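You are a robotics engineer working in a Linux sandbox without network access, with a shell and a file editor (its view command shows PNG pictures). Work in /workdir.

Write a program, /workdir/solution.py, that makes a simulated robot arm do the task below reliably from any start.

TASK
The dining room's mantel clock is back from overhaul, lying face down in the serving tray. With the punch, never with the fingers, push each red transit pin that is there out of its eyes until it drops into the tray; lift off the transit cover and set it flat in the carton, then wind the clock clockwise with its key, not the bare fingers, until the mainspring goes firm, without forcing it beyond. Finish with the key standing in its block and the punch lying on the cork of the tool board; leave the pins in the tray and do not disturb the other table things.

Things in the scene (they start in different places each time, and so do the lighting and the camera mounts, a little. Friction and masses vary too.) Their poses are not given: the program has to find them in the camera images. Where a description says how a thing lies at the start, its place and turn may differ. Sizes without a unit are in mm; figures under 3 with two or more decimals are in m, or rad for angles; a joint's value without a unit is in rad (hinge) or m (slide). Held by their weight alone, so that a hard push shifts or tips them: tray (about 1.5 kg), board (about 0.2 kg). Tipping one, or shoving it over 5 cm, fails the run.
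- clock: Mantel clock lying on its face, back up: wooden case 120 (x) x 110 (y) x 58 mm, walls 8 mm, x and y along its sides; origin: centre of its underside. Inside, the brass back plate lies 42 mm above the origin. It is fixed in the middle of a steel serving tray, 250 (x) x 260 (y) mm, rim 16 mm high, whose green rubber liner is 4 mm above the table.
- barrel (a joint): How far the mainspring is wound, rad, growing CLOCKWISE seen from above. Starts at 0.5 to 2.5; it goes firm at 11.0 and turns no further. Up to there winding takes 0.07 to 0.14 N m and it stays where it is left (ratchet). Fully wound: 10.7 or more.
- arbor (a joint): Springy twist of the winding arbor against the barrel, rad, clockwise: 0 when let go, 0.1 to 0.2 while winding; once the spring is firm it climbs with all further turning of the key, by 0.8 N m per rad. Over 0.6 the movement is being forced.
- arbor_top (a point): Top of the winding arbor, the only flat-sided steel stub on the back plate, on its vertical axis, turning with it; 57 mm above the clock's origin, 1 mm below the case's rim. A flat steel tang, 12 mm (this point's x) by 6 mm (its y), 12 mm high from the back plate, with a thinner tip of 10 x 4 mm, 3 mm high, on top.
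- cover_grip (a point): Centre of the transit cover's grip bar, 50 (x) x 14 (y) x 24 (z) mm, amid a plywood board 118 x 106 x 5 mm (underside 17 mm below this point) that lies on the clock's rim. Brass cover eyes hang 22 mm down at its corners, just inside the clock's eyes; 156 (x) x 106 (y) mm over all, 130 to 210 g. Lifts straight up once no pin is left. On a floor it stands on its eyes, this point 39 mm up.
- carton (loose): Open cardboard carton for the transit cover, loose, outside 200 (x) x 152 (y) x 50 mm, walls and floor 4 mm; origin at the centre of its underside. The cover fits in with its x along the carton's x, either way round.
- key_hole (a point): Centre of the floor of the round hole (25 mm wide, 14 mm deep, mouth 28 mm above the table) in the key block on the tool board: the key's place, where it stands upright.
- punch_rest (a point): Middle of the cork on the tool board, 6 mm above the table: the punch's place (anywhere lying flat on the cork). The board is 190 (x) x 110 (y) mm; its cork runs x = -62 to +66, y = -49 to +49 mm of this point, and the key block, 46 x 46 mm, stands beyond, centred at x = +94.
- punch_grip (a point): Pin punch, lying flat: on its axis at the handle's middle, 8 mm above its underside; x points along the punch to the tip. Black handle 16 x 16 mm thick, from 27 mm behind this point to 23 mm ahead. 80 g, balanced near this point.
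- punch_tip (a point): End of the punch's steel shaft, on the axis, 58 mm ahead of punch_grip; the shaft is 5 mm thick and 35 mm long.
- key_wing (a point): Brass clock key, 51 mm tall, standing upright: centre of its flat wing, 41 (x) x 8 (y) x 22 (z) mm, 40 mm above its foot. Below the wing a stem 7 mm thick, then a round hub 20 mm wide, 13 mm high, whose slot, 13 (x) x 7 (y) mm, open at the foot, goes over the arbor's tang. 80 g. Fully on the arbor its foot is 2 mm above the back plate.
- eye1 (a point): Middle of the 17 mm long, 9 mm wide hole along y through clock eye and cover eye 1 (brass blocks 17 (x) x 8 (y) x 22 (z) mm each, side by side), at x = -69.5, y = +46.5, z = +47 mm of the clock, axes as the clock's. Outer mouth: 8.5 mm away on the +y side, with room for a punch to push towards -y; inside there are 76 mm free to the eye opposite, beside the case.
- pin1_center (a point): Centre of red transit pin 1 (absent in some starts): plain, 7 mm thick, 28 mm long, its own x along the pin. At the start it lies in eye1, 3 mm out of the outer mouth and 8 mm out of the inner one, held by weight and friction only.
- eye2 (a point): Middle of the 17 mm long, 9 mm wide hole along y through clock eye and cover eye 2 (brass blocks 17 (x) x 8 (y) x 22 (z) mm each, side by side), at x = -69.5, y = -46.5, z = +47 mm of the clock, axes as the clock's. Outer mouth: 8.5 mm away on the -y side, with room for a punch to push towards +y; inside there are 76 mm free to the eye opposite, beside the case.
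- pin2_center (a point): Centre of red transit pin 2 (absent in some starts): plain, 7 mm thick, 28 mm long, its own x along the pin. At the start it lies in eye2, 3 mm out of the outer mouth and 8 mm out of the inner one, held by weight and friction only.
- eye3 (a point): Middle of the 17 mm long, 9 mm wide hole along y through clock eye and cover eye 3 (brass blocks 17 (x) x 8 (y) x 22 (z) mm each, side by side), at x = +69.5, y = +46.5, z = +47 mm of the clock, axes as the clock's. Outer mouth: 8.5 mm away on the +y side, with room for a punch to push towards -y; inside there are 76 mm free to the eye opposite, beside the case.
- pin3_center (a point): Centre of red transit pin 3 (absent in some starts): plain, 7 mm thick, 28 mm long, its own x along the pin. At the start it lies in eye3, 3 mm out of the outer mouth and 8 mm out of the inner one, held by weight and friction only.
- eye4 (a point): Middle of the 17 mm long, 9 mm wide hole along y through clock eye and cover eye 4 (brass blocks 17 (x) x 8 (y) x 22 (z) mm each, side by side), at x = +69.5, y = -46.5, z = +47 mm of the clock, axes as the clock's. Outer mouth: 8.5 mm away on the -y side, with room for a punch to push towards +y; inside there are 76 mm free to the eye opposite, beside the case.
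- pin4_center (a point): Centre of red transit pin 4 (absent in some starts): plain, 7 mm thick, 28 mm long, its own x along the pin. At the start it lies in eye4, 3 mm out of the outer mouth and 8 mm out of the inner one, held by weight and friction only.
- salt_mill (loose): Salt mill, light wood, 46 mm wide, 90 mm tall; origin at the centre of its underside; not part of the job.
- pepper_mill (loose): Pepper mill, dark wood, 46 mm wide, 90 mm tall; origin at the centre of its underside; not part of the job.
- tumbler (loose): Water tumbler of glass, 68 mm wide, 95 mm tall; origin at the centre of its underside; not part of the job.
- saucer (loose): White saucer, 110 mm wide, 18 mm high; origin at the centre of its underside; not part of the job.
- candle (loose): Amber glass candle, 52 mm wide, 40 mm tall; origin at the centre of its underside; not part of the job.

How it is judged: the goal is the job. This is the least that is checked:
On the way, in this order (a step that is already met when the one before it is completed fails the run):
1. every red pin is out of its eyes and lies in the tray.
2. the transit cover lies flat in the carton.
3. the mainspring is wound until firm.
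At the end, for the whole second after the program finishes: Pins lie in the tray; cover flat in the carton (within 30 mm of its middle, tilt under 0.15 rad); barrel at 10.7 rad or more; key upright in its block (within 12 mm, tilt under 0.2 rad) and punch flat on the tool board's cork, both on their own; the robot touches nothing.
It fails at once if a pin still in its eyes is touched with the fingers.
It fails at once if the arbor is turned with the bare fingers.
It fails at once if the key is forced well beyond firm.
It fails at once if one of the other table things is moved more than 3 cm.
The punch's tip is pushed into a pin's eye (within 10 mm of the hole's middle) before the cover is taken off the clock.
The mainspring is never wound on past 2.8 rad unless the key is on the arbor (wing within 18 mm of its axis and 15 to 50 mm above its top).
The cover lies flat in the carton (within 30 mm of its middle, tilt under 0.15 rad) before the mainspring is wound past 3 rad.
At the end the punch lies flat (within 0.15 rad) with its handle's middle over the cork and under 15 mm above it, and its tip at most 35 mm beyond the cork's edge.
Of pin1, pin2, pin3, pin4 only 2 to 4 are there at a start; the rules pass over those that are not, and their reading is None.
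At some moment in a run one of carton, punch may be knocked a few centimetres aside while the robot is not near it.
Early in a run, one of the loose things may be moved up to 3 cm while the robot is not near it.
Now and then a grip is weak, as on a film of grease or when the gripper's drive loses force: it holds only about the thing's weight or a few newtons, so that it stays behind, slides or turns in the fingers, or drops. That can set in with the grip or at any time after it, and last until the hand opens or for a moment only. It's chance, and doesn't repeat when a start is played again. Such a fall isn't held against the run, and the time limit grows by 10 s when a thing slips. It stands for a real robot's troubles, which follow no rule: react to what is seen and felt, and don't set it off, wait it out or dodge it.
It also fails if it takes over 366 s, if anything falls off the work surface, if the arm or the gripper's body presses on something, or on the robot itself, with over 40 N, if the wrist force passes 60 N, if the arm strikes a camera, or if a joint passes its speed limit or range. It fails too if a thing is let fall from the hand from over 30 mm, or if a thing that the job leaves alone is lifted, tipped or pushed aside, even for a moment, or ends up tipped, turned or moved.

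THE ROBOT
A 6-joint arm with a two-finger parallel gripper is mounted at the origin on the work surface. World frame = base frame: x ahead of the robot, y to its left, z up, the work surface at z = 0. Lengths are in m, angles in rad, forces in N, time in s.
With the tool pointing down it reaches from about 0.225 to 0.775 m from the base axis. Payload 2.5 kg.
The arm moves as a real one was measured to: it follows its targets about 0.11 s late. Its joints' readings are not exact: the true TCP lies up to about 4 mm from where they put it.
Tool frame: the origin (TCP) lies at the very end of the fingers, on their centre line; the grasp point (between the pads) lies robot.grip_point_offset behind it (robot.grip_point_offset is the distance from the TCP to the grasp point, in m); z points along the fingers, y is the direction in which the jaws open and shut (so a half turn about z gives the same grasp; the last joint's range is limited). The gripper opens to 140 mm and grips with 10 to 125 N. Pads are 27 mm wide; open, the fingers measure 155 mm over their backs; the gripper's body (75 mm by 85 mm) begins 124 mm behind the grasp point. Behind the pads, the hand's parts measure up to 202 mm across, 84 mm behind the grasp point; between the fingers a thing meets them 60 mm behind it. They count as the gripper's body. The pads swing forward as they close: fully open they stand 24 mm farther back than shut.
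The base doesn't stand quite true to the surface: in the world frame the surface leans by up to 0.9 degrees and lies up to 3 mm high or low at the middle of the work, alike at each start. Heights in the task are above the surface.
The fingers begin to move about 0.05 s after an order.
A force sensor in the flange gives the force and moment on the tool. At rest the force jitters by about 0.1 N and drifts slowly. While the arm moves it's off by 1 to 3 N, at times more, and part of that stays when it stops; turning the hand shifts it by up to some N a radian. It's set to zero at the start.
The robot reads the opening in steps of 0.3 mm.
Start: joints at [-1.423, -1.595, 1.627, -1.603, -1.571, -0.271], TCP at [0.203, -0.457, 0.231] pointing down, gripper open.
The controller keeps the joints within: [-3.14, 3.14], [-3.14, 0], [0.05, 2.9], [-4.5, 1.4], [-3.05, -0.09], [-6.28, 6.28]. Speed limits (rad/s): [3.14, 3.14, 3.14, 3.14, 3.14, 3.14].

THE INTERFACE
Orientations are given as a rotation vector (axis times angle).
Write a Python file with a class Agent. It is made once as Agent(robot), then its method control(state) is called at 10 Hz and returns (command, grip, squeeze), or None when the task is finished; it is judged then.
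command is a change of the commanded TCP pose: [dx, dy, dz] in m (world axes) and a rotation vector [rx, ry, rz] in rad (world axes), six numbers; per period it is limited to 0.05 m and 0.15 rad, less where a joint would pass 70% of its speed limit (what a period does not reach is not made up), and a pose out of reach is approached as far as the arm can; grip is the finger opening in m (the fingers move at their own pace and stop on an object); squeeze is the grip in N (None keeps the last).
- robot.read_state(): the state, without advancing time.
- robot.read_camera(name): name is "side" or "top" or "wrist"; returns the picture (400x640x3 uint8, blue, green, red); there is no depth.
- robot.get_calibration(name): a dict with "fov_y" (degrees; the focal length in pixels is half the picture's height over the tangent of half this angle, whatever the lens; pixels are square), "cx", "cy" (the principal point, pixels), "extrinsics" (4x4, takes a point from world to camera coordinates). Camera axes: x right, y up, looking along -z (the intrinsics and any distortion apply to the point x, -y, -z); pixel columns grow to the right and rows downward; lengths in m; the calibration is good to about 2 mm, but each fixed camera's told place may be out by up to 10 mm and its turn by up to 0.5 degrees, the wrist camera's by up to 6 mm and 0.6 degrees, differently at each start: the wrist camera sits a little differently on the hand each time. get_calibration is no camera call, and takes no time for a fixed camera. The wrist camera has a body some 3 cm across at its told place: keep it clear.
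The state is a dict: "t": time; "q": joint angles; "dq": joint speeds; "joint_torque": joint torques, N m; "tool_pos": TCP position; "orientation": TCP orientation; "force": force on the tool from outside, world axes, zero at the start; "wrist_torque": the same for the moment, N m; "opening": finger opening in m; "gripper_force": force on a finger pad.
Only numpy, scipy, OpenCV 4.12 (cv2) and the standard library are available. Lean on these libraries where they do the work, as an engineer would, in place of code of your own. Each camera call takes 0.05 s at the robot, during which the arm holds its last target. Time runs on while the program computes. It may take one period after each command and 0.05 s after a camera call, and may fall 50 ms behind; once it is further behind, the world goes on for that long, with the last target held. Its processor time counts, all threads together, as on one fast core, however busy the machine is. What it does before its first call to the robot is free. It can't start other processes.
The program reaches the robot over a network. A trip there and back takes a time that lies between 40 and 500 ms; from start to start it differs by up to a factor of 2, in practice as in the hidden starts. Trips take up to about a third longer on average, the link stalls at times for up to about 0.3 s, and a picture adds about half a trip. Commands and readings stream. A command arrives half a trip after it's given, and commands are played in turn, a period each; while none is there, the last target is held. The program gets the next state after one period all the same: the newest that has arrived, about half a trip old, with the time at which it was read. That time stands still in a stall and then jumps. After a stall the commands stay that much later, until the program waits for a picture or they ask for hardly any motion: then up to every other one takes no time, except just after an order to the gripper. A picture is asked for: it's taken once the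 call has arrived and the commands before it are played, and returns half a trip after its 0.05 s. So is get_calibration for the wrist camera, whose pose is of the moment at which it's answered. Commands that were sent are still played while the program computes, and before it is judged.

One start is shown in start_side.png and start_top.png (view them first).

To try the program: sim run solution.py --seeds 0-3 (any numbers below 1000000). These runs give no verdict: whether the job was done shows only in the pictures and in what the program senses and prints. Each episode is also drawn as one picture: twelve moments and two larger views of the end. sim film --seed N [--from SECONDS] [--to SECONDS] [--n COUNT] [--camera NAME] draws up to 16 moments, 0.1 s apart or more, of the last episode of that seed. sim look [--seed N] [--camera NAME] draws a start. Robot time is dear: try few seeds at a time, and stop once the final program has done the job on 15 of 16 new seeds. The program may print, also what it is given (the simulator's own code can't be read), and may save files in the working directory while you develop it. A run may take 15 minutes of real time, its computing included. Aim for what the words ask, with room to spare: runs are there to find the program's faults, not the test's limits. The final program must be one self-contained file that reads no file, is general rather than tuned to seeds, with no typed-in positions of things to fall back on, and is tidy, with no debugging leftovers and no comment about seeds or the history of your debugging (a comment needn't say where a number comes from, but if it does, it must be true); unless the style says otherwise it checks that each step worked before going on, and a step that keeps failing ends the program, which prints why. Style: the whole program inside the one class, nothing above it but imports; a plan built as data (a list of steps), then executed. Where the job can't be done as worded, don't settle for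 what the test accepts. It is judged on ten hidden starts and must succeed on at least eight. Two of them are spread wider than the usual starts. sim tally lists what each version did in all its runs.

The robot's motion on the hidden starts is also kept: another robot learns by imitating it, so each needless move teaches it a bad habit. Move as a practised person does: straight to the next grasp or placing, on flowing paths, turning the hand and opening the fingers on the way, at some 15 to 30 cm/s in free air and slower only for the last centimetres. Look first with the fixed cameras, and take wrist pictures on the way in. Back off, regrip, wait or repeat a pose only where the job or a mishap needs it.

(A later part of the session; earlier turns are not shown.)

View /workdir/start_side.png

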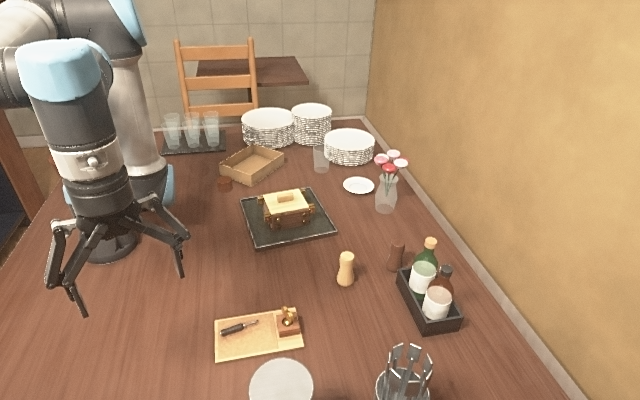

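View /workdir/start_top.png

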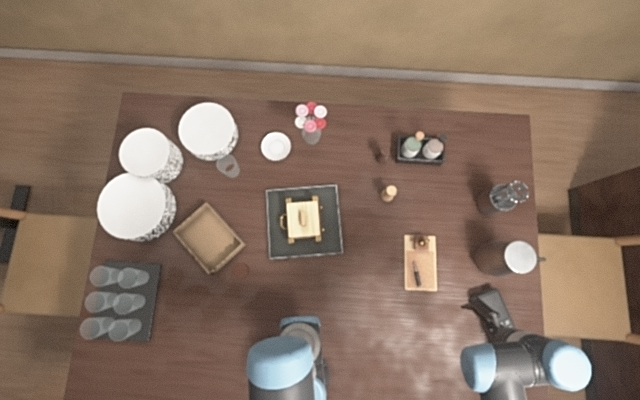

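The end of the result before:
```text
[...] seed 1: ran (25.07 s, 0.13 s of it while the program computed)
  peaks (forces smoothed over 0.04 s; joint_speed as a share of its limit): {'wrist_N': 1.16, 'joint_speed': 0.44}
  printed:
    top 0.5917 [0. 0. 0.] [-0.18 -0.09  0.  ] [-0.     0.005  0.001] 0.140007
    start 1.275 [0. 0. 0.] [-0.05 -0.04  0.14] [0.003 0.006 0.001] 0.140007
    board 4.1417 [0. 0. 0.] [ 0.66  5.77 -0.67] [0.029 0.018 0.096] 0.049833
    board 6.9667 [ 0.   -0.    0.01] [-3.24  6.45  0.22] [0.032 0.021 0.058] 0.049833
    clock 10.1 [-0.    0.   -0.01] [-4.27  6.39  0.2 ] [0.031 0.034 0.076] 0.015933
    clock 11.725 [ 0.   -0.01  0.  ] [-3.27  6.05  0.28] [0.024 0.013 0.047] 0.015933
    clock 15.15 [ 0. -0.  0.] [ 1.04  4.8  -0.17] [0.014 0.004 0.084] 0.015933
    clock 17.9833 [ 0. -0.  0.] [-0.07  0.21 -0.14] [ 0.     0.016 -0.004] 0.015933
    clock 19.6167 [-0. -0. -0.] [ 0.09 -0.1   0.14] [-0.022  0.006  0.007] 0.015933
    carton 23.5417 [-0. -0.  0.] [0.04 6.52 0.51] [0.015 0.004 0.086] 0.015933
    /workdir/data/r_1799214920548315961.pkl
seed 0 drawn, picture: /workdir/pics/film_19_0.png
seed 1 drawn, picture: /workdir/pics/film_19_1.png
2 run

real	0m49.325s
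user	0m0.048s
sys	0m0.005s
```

```bash
cd /workdir; cat > dev/show.py <<'E'
import pickle,sys,cv2,numpy as np
log,tr=pickle.load(open(sys.argv[1],'rb'))[:2]
idx=[int(i) for i in sys.argv[2].split(',')]
ims=[log[i]['img'] for i in idx]
c=3 if len(ims)>4 else 2
while len(ims)%c: ims.append(0*ims[0])
cv2.imwrite('/workdir/m.png',np.vstack([np.hstack(ims[i:i+c]) for i in range(0,len(ims),c)]))
E
python3 dev/show.py data/r_1799214919981492890.pkl 1,2,3,4,5,6,7,8,9
```

View /workdir/m.png

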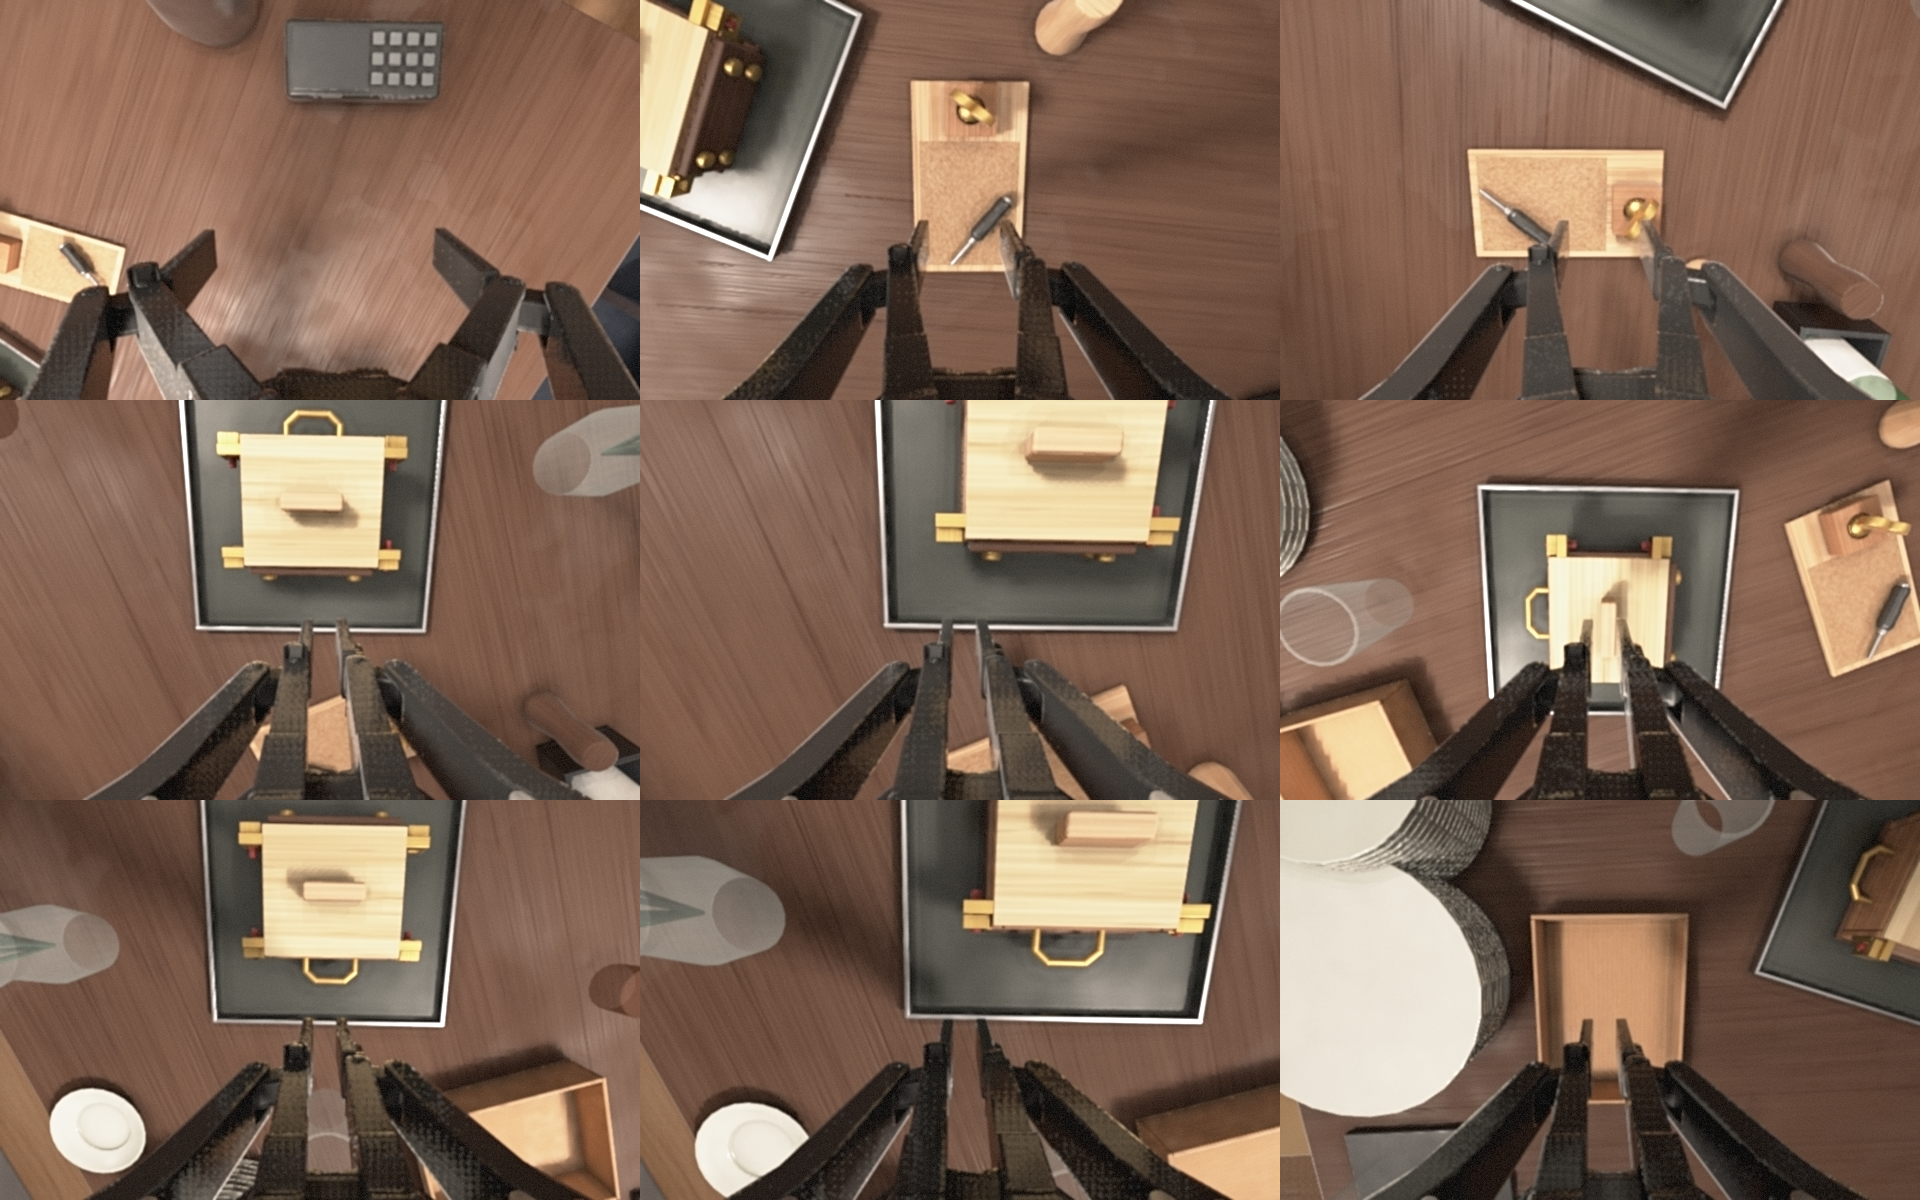

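```bash
cd /workdir; cat > dev/zoom.py <<'E'
import pickle,sys,cv2,numpy as np
log=pickle.load(open(sys.argv[1],'rb'))[0]
ims=[]
for a in sys.argv[2:]:
    i,x,y,w,h=map(int,a.split(','))
    ims.append(cv2.resize(log[i]['img'][y:y+h,x:x+w],(900,int(900*h/w)),interpolation=cv2.INTER_CUBIC))
H=max(i.shape[0] for i in ims); ims=[np.pad(i,((0,H-i.shape[0]),(0,0),(0,0))) for i in ims]
if len(ims)%2: ims.append(0*ims[0])
cv2.imwrite('/workdir/m.png',np.vstack([np.hstack(ims[i:i+2]) for i in range(0,len(ims),2)]))
E
python3 dev/zoom.py data/r_1799214919981492890.pkl 4,200,0,225,190 5,270,50,290,190 6,240,110,180,180 7,225,0,225,190 2,240,70,180,210 1,170,200,300,150
```

View /workdir/m.png

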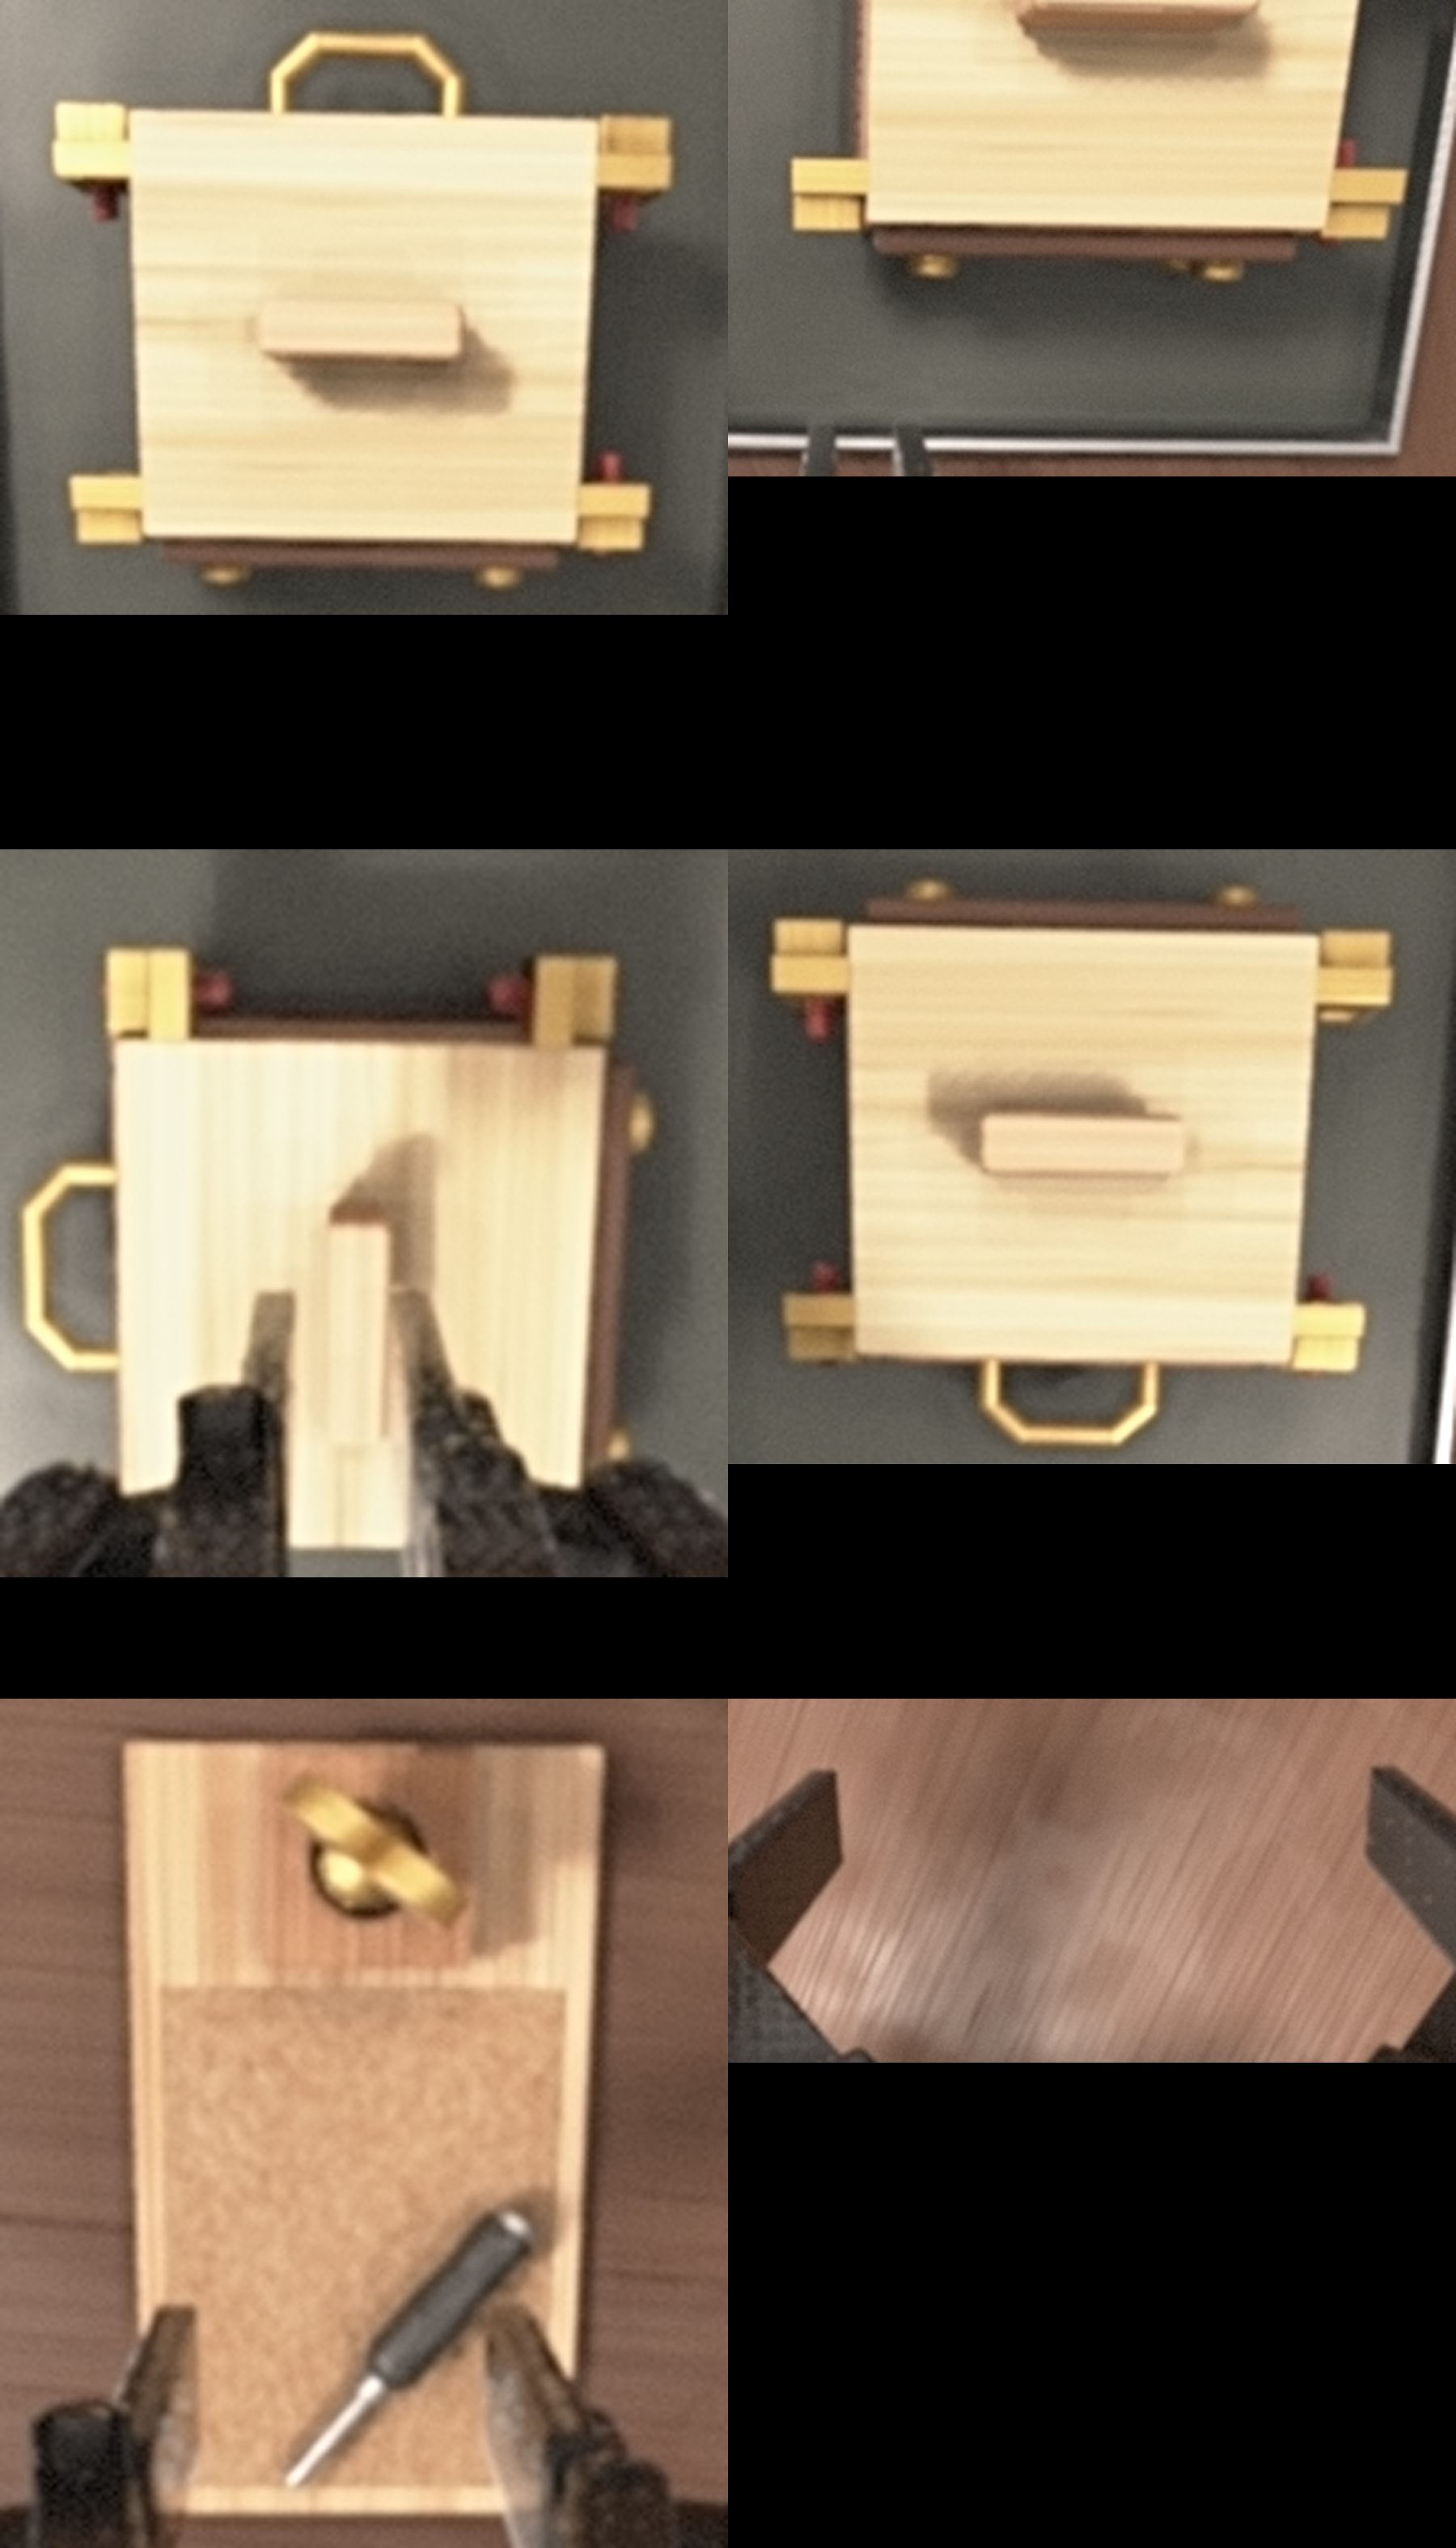

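```bash
cd /workdir; cat > dev/ba.py <<'E'
import numpy as np,cv2,pickle,sys
from scipy.spatial.transform import Rotation as Ro
from scipy.optimize import least_squares
from scipy.ndimage import map_coordinates
np.set_printoptions(precision=3,suppress=True,linewidth=200)
def T(rv,p):
    M=np.eye(4);M[:3,:3]=Ro.from_rotvec(rv).as_matrix();M[:3,3]=p;return M
def segs(L,step=3):
    # a->b with bright side on left (seen from above)
    P=[];D=[]
    for a,b in L:
        a=np.array(a,float);b=np.array(b,float);n=max(2,int(np.linalg.norm(b-a)/step))
        for s in (np.arange(n)+.5)/n: P.append(a+(b-a)*s);D.append((b-a)/np.linalg.norm(b-a))
    return np.array(P)/1000,np.array(D)
def sym(L):
    o=[]
    for a,b in L:
        for sx in(1,-1):
            for sy in (1,-1):
                A=(a[0]*sx,a[1]*sy,a[2]);B=(b[0]*sx,b[1]*sy,b[2]);o.append((A,B) if sx*sy>0 else (B,A))
    return o
COVER=sym([((59,0,63),(59,26,63)),((57,53,63),(0,53,63)),((63,38,63),(76,38,63)),((78,39.5,63),(78,44.5,63)),((76,55,58),(63,55,58))])
BOARD=sym([((95,26,5),(95,53,5)),((93,55,5),(0,55,5))])+[((-95,25,5),(-95,-25,5))]
def proj(C,P,k):
    X=P@C[:3,:3].T+C[:3,3];x=X[:,0]/-X[:,2];y=X[:,1]/X[:,2];d=1+k[3]*(x*x+y*y)
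    return np.c_[k[1]+k[0]*x*d,k[2]+k[0]*y*d]
def find(g,uv,n,r):
    s=np.arange(-r-1,r+1.01,.5);q=uv[:,None]+s[None,:,None]*n[:,None]
    v=map_coordinates(g,[q[...,1],q[...,0]],order=1,mode='nearest');d=v[:,:-2]-v[:,2:]
    i=d[:,1:-1].argmax(1)+1;a=np.arange(len(i));l,c,h=d[a,i-1],d[a,i],d[a,i+1]
    o=s[1:-1][i]+.5*np.clip((l-h)/(2*(l-2*c+h)-1e-6),-1,1)
    ok=(c>10)&(uv[:,0]>4)&(uv[:,0]<635)&(uv[:,1]>4)&(uv[:,1]<215)
    return uv+o[:,None]*n,ok
if __name__=='__main__':
  for fn in sys.argv[1:]:
    log,tr=pickle.load(open(fn,'rb'));o=log[0]['o'];cal=log[1]['cal']
    tool=lambda l:T(l['st']['orientation'],l['st']['tool_pos'])
    M0=cal['extrinsics']@tool(log[1]);k0=np.array([200/np.tan(np.radians(cal['fov_y']/2)),cal['cx'],cal['cy'],0])
    views=[l for l in log if l['tag'] in('clock','board')]
    mod={'clock':segs(COVER),'board':segs(BOARD)}
    x=np.zeros(6+2+8+4+1);x[8:12]=[*o['clock'][1:3],.004,o['clock'][3]];x[12:16]=[*o['board'][1:3],0,o['board'][3]]
    def C(x,l):
        b=x[8:12] if l['tag']=='clock' else x[12:16]
        return M0@T(x[3:6],0)@T([0,0,0],x[:3])@np.linalg.inv(tool(l))@T([x[6],x[7],0],b[:3])@T([0,0,b[3]],0)
    for free in (0,1):
      sig=np.r_[[.004]*2,1e-5,[.01]*3,.02,.02,[1]*8,np.array([10,10,10,.1])*(1 if free else 1e-5),1];x0=x.copy();x0[:8]=0;x0[16:]=0
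      for r in (16,8,4,2,2):
        obs=[]
        for l in views:
            P,D=mod[l['tag']];c=C(x,l);uv=proj(c,P,k0+x[16:20]);t=proj(c,P+D*1e-3,k0+x[16:20])-uv;t/=np.linalg.norm(t,axis=1)[:,None];n=np.c_[-t[:,1],t[:,0]]
            g=cv2.GaussianBlur(cv2.cvtColor(l['img'],6).astype('f4'),(0,0),.7);q,ok=find(g,uv,n,r);obs.append((l,P[ok],n[ok],q[ok]))
        res=lambda x:[((q-proj(C(x,l),P,k0+x[16:20]))*n).sum(1)-x[20] for l,P,n,q in obs]
        x=least_squares(lambda x:np.r_[np.concatenate(res(x)),(x-x0)/sig*.3],x,loss='cauchy',f_scale=r/5,x_scale=np.minimum(sig,.01)).x
      print('mount',x[:3]*1e3,np.degrees(x[3:6]),'lean',np.degrees(x[6:8]),'clock',x[8:12]*1e3,'board',x[12:16]*1e3,'k',x[16:])
      print([ (len(r),round(float(np.median(abs(r))),2)) for r in res(x)])
    ims=[]
    for (l,P,n,q),r in zip(obs,res(x)):
        im=l['img'].copy()
        for a,b,c in zip(q,n,r): cv2.line(im,tuple(np.int32(a*16)),tuple(np.int32((a+b*c*20)*16)),(255,0,0),1,16,4)
        ims.append(im[:260])
    ims+=[0*im[:260]]*(9-len(ims));cv2.imwrite('/workdir/m.png',np.vstack([np.hstack(ims[i:i+3]) for i in (0,3,6)]))
E
python3 dev/ba.py data/r_*.pkl
```

View /workdir/m.png

```text
mount [-2.141  0.714 -0.   ] [ 0.436 -0.22  -0.35 ] lean [ 0.625 -0.156] clock [ 582.372   79.68     5.759 -338.788] board [ 517.64  -191.678    0.302   91.34 ] k [-0.    -0.     0.     0.     0.538]
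[(102, 0.05), (92, 0.07), (147, 0.11), (89, 0.19), (69, 0.13), (148, 0.22), (85, 0.23)]
mount [-1.512  0.071 -0.   ] [ 0.533 -0.143 -0.318] lean [ 0.552 -0.159] clock [ 582.364   79.608    6.941 -338.118] board [ 517.625 -191.644    1.855   91.605] k [-1.891  0.84   0.456 -0.     0.563]
[(102, 0.06), (92, 0.07), (146, 0.11), (89, 0.21), (69, 0.15), (148, 0.22), (85, 0.24)]
mount [-1.425 -4.682  0.   ] [ 0.138 -0.148 -0.271] lean [0.564 0.132] clock [540.659 139.851   5.196 314.914] board [ 422.299 -292.512   -0.915  282.671] k [ 0.    -0.    -0.    -0.     0.341]
[(108, 0.1), (90, 0.17), (148, 0.18), (90, 0.15), (76, 0.23), (148, 0.16), (78, 0.16)]
mount [-0.977 -4.177  0.   ] [ 0.045 -0.007 -0.302] lean [0.545 0.168] clock [540.622 139.84    5.251 314.597] board [ 422.248 -292.511   -0.868  282.136] k [ 0.015 -0.678  0.667 -0.005  0.322]
[(107, 0.1), (90, 0.16), (148, 0.17), (90, 0.15), (76, 0.22), (148, 0.15), (78, 0.16)]
```

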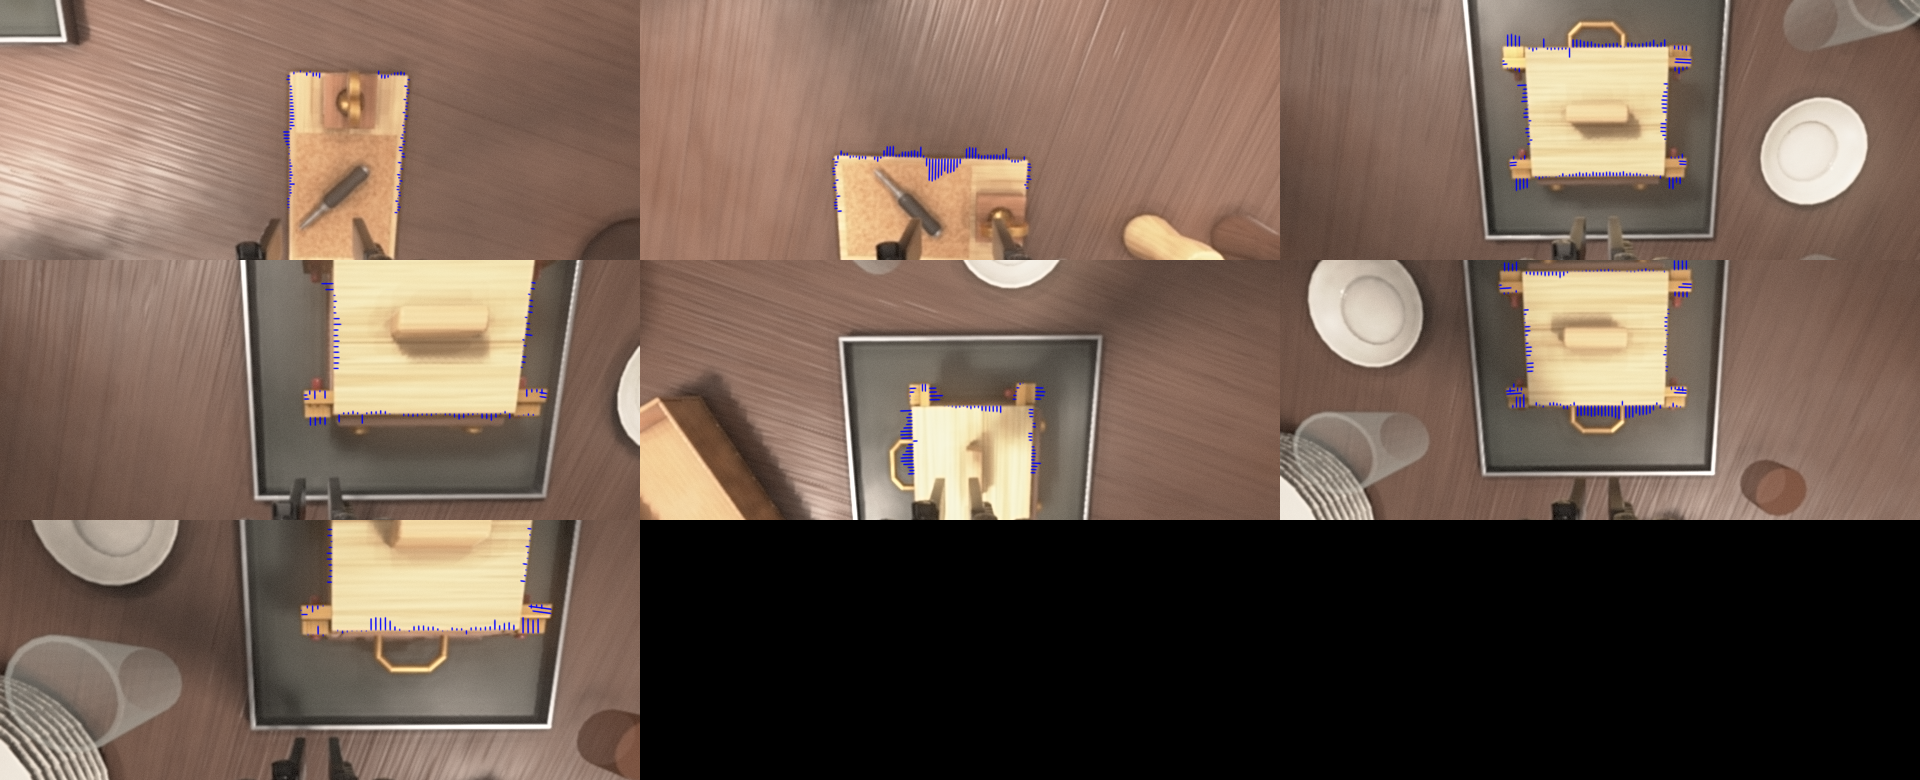

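```bash
cd /workdir; sed -i "s|g=cv2.GaussianBlur(cv2.cvtColor(l\['img'\],6).astype('f4'),(0,0),.7)|g=cv2.GaussianBlur(255*(cv2.cvtColor(l['img'],6).astype('f4')/255)**float(__import__('os').environ.get('G',1)),(0,0),.7)|; s/ok=(c>10)/ok=(c>5)/" dev/ba.py; for g in 1.6 2.2; do G=$g python3 dev/ba.py data/r_*.pkl; done
python3 - <<'E'
import pickle,glob,numpy as np,cv2
ims=[]
for f in sorted(glob.glob('data/p0*'))[:12]:
    w=pickle.load(open(f,'rb'))['wrist']; ims.append(cv2.resize(np.hstack([w[210:310,150:230],w[210:310,420:500]]),None,fx=4,fy=4,interpolation=cv2.INTER_CUBIC))
cv2.imwrite('m.png',np.vstack([np.hstack(ims[i:i+3]) for i in (0,3,6,9)]))
E
```

View /workdir/m.png

```text
mount [-2.12   0.763 -0.   ] [ 0.471 -0.235 -0.352] lean [ 0.586 -0.124] clock [ 582.332   79.67     5.725 -339.003] board [ 517.686 -191.62     0.28    91.732] k [-0.    -0.     0.     0.     0.355]
[(102, 0.09), (92, 0.13), (148, 0.13), (89, 0.16), (69, 0.14), (148, 0.21), (85, 0.16)]
mount [-1.68   0.551 -0.   ] [ 0.526 -0.174 -0.342] lean [ 0.52  -0.147] clock [ 582.347   79.607    5.835 -338.788] board [ 517.687 -191.611    0.64    91.806] k [-0.716  0.312  0.482  0.002  0.384]
[(102, 0.07), (92, 0.13), (148, 0.12), (89, 0.15), (69, 0.15), (148, 0.22), (85, 0.17)]
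mount [-1.401 -4.696  0.   ] [ 0.133 -0.149 -0.267] lean [0.536 0.094] clock [540.666 139.832   5.182 314.99 ] board [ 422.288 -292.538   -0.813  283.034] k [ 0.     0.    -0.    -0.     0.202]
[(108, 0.11), (90, 0.17), (148, 0.16), (90, 0.11), (76, 0.22), (148, 0.16), (78, 0.17)]
mount [-1.321 -4.041  0.   ] [-0.    -0.085 -0.295] lean [0.56 0.13] clock [540.628 139.857   4.329 314.523] board [ 422.257 -292.556   -1.888  282.745] k [ 1.174 -0.921  0.406 -0.003  0.187]
[(107, 0.11), (90, 0.18), (148, 0.16), (90, 0.12), (76, 0.21), (148, 0.15), (78, 0.15)]
mount [-2.114  0.792 -0.   ] [ 0.492 -0.231 -0.358] lean [ 0.59  -0.104] clock [ 582.307   79.706    5.693 -339.319] board [ 517.693 -191.604    0.315   91.994] k [-0.     0.     0.     0.     0.229]
[(102, 0.11), (92, 0.12), (148, 0.12), (89, 0.14), (69, 0.13), (148, 0.2), (85, 0.15)]
mount [-1.968  0.577 -0.   ] [ 0.536 -0.233 -0.339] lean [ 0.555 -0.122] clock [ 582.323   79.669    5.492 -339.01 ] board [ 517.715 -191.599    0.173   92.256] k [-0.061  0.295  0.193  0.002  0.243]
[(102, 0.1), (92, 0.13), (148, 0.11), (89, 0.14), (69, 0.12), (148, 0.19), (85, 0.15)]
mount [-1.415 -4.704  0.   ] [ 0.117 -0.131 -0.275] lean [0.644 0.068] clock [540.67  139.947   5.156 314.612] board [ 422.26  -292.524   -0.699  283.358] k [ 0.    -0.    -0.    -0.     0.066]
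[(108, 0.07), (90, 0.18), (148, 0.17), (90, 0.11), (76, 0.2), (148, 0.21), (78, 0.2)]
mount [-1.617 -3.908  0.   ] [-0.029 -0.123 -0.311] lean [0.619 0.102] clock [540.637 139.92    4.221 314.059] board [ 422.248 -292.56    -2.071  282.855] k [ 1.581 -1.119  0.071 -0.003  0.046]
[(108, 0.08), (90, 0.2), (148, 0.17), (90, 0.12), (76, 0.18), (148, 0.18), (78, 0.16)]
```

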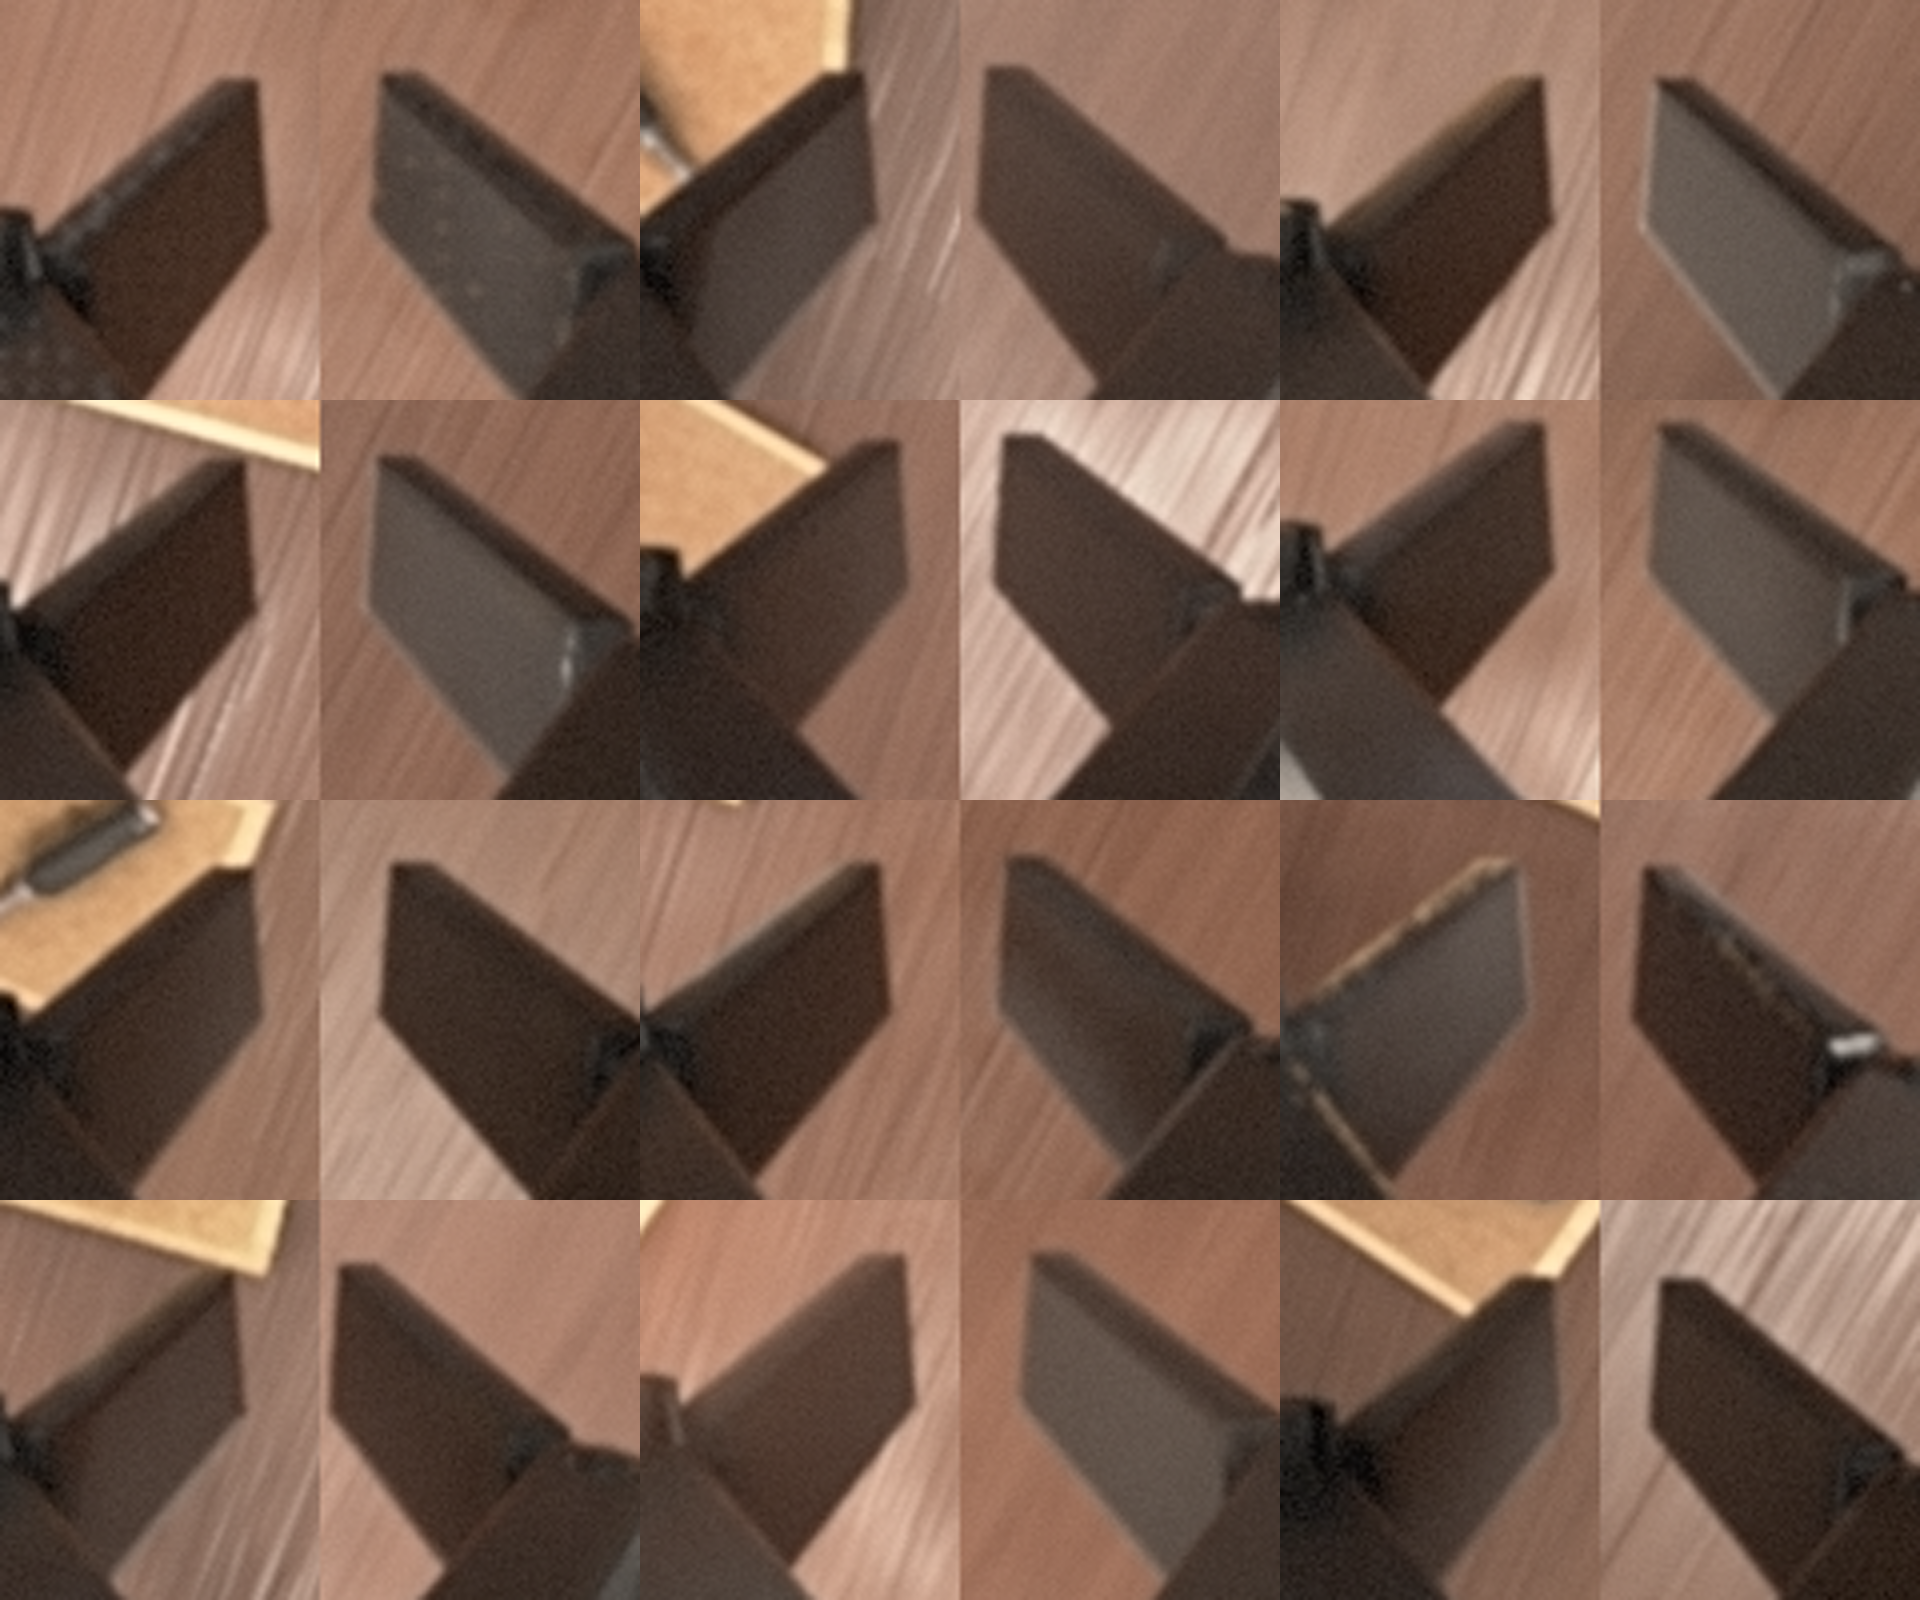

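```bash
cd /workdir; cat > dev/pads.py <<'E'
from ba import *
import glob,ba
D=[pickle.load(open(f,'rb')) for f in sorted(glob.glob('/workdir/data/p0*'))]
d=D[0];cal=d['wrist_cal'];M0=cal['extrinsics']@T(d['st']['orientation'],d['st']['tool_pos']);k0=np.array([200/np.tan(np.radians(cal['fov_y']/2)),cal['cx'],cal['cy'],0])
def model(g):
    h,z,xf,xb,t0,t1,h1=g
    L=[((xf,h+t1,z-40),(xf,h+t0,z-2)),((xf,h+t0-1.2,z),(xf,h+1.2,z)),((xf-2,h,z),(xb+2,h,z)),((xb,h,z-2),(xb,h+h1,z-27))]
    L=L+[((b[0],-b[1],b[2]),(a[0],-a[1],a[2])) for a,b in L]
    P=[];Dd=[]
    for (a,b),n in zip(L,[14,3,12,12]*2):
        a=np.array(a);b=np.array(b)
        for s in (np.arange(n)+.5)/n:P.append(a+(b-a)*s);Dd.append((b-a)/np.linalg.norm(b-a))
    return np.array(P)/1e3,np.array(Dd)
def find2(g,uv,n,r):
    q,ok=find(g,uv,n,r);return q
C=lambda x:M0@T(x[3:6],0)@T([0,0,0],x[:3])
g0=np.array([70,-24,13.5,-13.5,6.5,7,0]);N=len(D)
G=[cv2.GaussianBlur(255*(d['wrist'][...,2].astype('f4')/255)**1.6,(0,0),.7) for d in D]
for sg in ([1e-3,1e-3,1e-3,1e-3,2,2,1e-3],[1e-3,1e-3,1,1,2,2,1],[2,1e-3,2,2,2,2,1]):
  x=np.r_[np.zeros(6*N),g0];x0=x.copy();sig=np.r_[np.tile([.003]*3+[.005]*3,N),sg]
  for r in (12,6,3,2,2):
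    P,Dd=model(x[-7:]);obs=[]
    for i in range(N):
        c=C(x[6*i:6*i+6]);uv=proj(c,P,k0);t=proj(c,P+Dd*1e-3,k0)-uv;t/=np.linalg.norm(t,axis=1)[:,None];n=np.c_[-t[:,1],t[:,0]]
        if i==0 and r==12: print(uv[20],n[20])
        obs.append((find2(G[i],uv,n,r),n))
    def res(x):
        P=model(x[-7:])[0];return np.array([((q-proj(C(x[6*i:6*i+6]),P,k0))*n).sum(1) for i,(q,n) in enumerate(obs)])
    x=least_squares(lambda x:np.r_[res(x).ravel(),(x-x0)/sig*.4],x,loss='soft_l1',f_scale=r/5,x_scale=sig,max_nfev=8).x
  m=x[:-7].reshape(-1,6)*[1e3,1e3,1e3,57.3,57.3,57.3];print('geom',x[-7:],np.median(abs(res(x))));print(m[:4]);print(m.mean(0),m.std(0));print(np.median(res(x),0).round(1))
E
cd dev; python3 pads.py
```

```text
[430.577 235.73 ] [-0.997 -0.076]
geom [ 70.    -24.     13.5   -13.5    13.274  13.506  -0.   ] 0.8807751363053985
[[-10.801  -0.848  19.263   0.09   -0.047   2.668]
 [ -5.613   6.107  -1.715   0.556   0.189  -0.745]
 [ -4.685   2.829   7.717  -0.087   0.793   0.867]
 [ -5.632  -2.138  15.299   0.088   0.282   2.006]]
[-4.646  1.457  9.876  0.211  0.456  0.435] [3.685 3.153 5.99  0.407 0.926 1.398]
[-0.  -0.   0.1  0.4 -0.  -0.3 -0.3  0.3 -0.2  0.  -0.2  0.   0.  -0.2  0.8  0.5  1.2 -0.6 -0.9 -0.3  0.3  0.4 -0.2 -0.4  0.   0.  -0.1  0.6 -0.   0.3 -0.5  0.2 -0.2  0.3  0.2  0.6  0.6  0.4 -0.3
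 -0.1  0.3  0.1  0.3  0.2 -0.  -0.2 -0.4  0.1 -0.  -0.  -0.1  0.  -0.1 -0.4  0.1 -0.2  1.5  0.3 -0.4 -0.3 -0.1 -0.2  0.2  0.7 -0.7 -1.1 -0.4 -0.1  0.6  0.   0.4  0.   0.3  0.7  0.5  0.2  0.6 -0.
  0.2 -0.4  0.3  0.1]
[430.577 235.73 ] [-0.997 -0.076]
geom [ 70.    -24.     13.242 -16.192   7.37    8.623  -3.529] 0.810476615730841
[[-5.625 -0.114 20.618 -0.331  0.116  3.42 ]
 [ 0.296  1.439  0.143  0.149  2.096 -3.897]
 [-5.21   3.929 10.665 -1.36   0.581  5.236]
 [-1.734 -0.156 12.678 -0.203 -0.097  3.074]]
[-1.601  1.1    9.254 -0.365  0.38   0.955] [2.839 2.642 5.636 0.677 1.662 3.08 ]
[-0.1 -0.2 -0.3 -0.4 -0.2 -0.  -0.1  0.1 -0.   0.1 -0.1  0.   0.2 -0.   0.7  1.  -0.2  0.6 -0.4 -0.6 -0.7 -0.   0.1  0.1  0.5 -0.4  0.3  0.8 -0.  -0.7  0.   0.4 -0.4 -0.9  0.3  0.4  0.3 -0.1 -0.9
 -0.3 -0.2 -0.9 -0.  -0.1  0.  -0.3  0.1 -0.2  0.3  0.6  0.4  0.3  0.2  0.1 -0.2 -1.7 -0.2  0.7  0.5  0.  -0.3  0.6  0.1  0.5 -0.4 -0.4 -0.1 -0.4  0.7  0.1 -0.1  0.1 -0.   0.2  0.3  0.3  0.2  0.1
 -0.  -0.1 -0.1 -0.1]
[430.577 235.73 ] [-0.997 -0.076]
geom [ 66.803 -24.     14.154 -13.644   8.327   9.262  -2.797] 0.8693945339668175
[[ -4.951  -0.33    9.857  -0.312  -0.007   3.033]
 [ -0.448   4.107 -14.814   0.622  -0.101  -1.592]
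 [ -4.908   3.107  -0.46   -0.957  -0.143   4.65 ]
 [ -0.599  -0.675   4.222  -0.567  -0.435   2.975]]
[-0.155  1.18  -0.512 -0.404 -0.027  0.625] [3.144 2.708 5.805 1.18  1.689 2.246]
[ 0.  -0.2 -0.2 -0.1 -0.1 -0.1  0.   0.  -0.1 -0.   0.  -0.  -0.  -0.   0.8  0.6 -0.2 -1.  -0.2  0.   0.3  0.3  0.4  0.3 -0.3 -0.4 -0.   0.1  0.1 -0.9  0.7  0.2 -0.1  0.6  0.3 -0.  -0.5  0.2 -0.3
 -0.4  0.   0.  -0.4 -0.2  0.1  0.   0.1  0.3  0.7  0.3  0.1  0.   0.   0.  -0.  -0.6 -0.5  0.3  0.3  1.4 -0.3 -0.4  0.3  0.2 -0.3 -0.9 -0.1  0.1  0.2  0.1 -0.1 -0.  -0.1  0.1  0.4  0.4  0.5  0.1
  0.3 -0.1 -0.2 -0.1]
```

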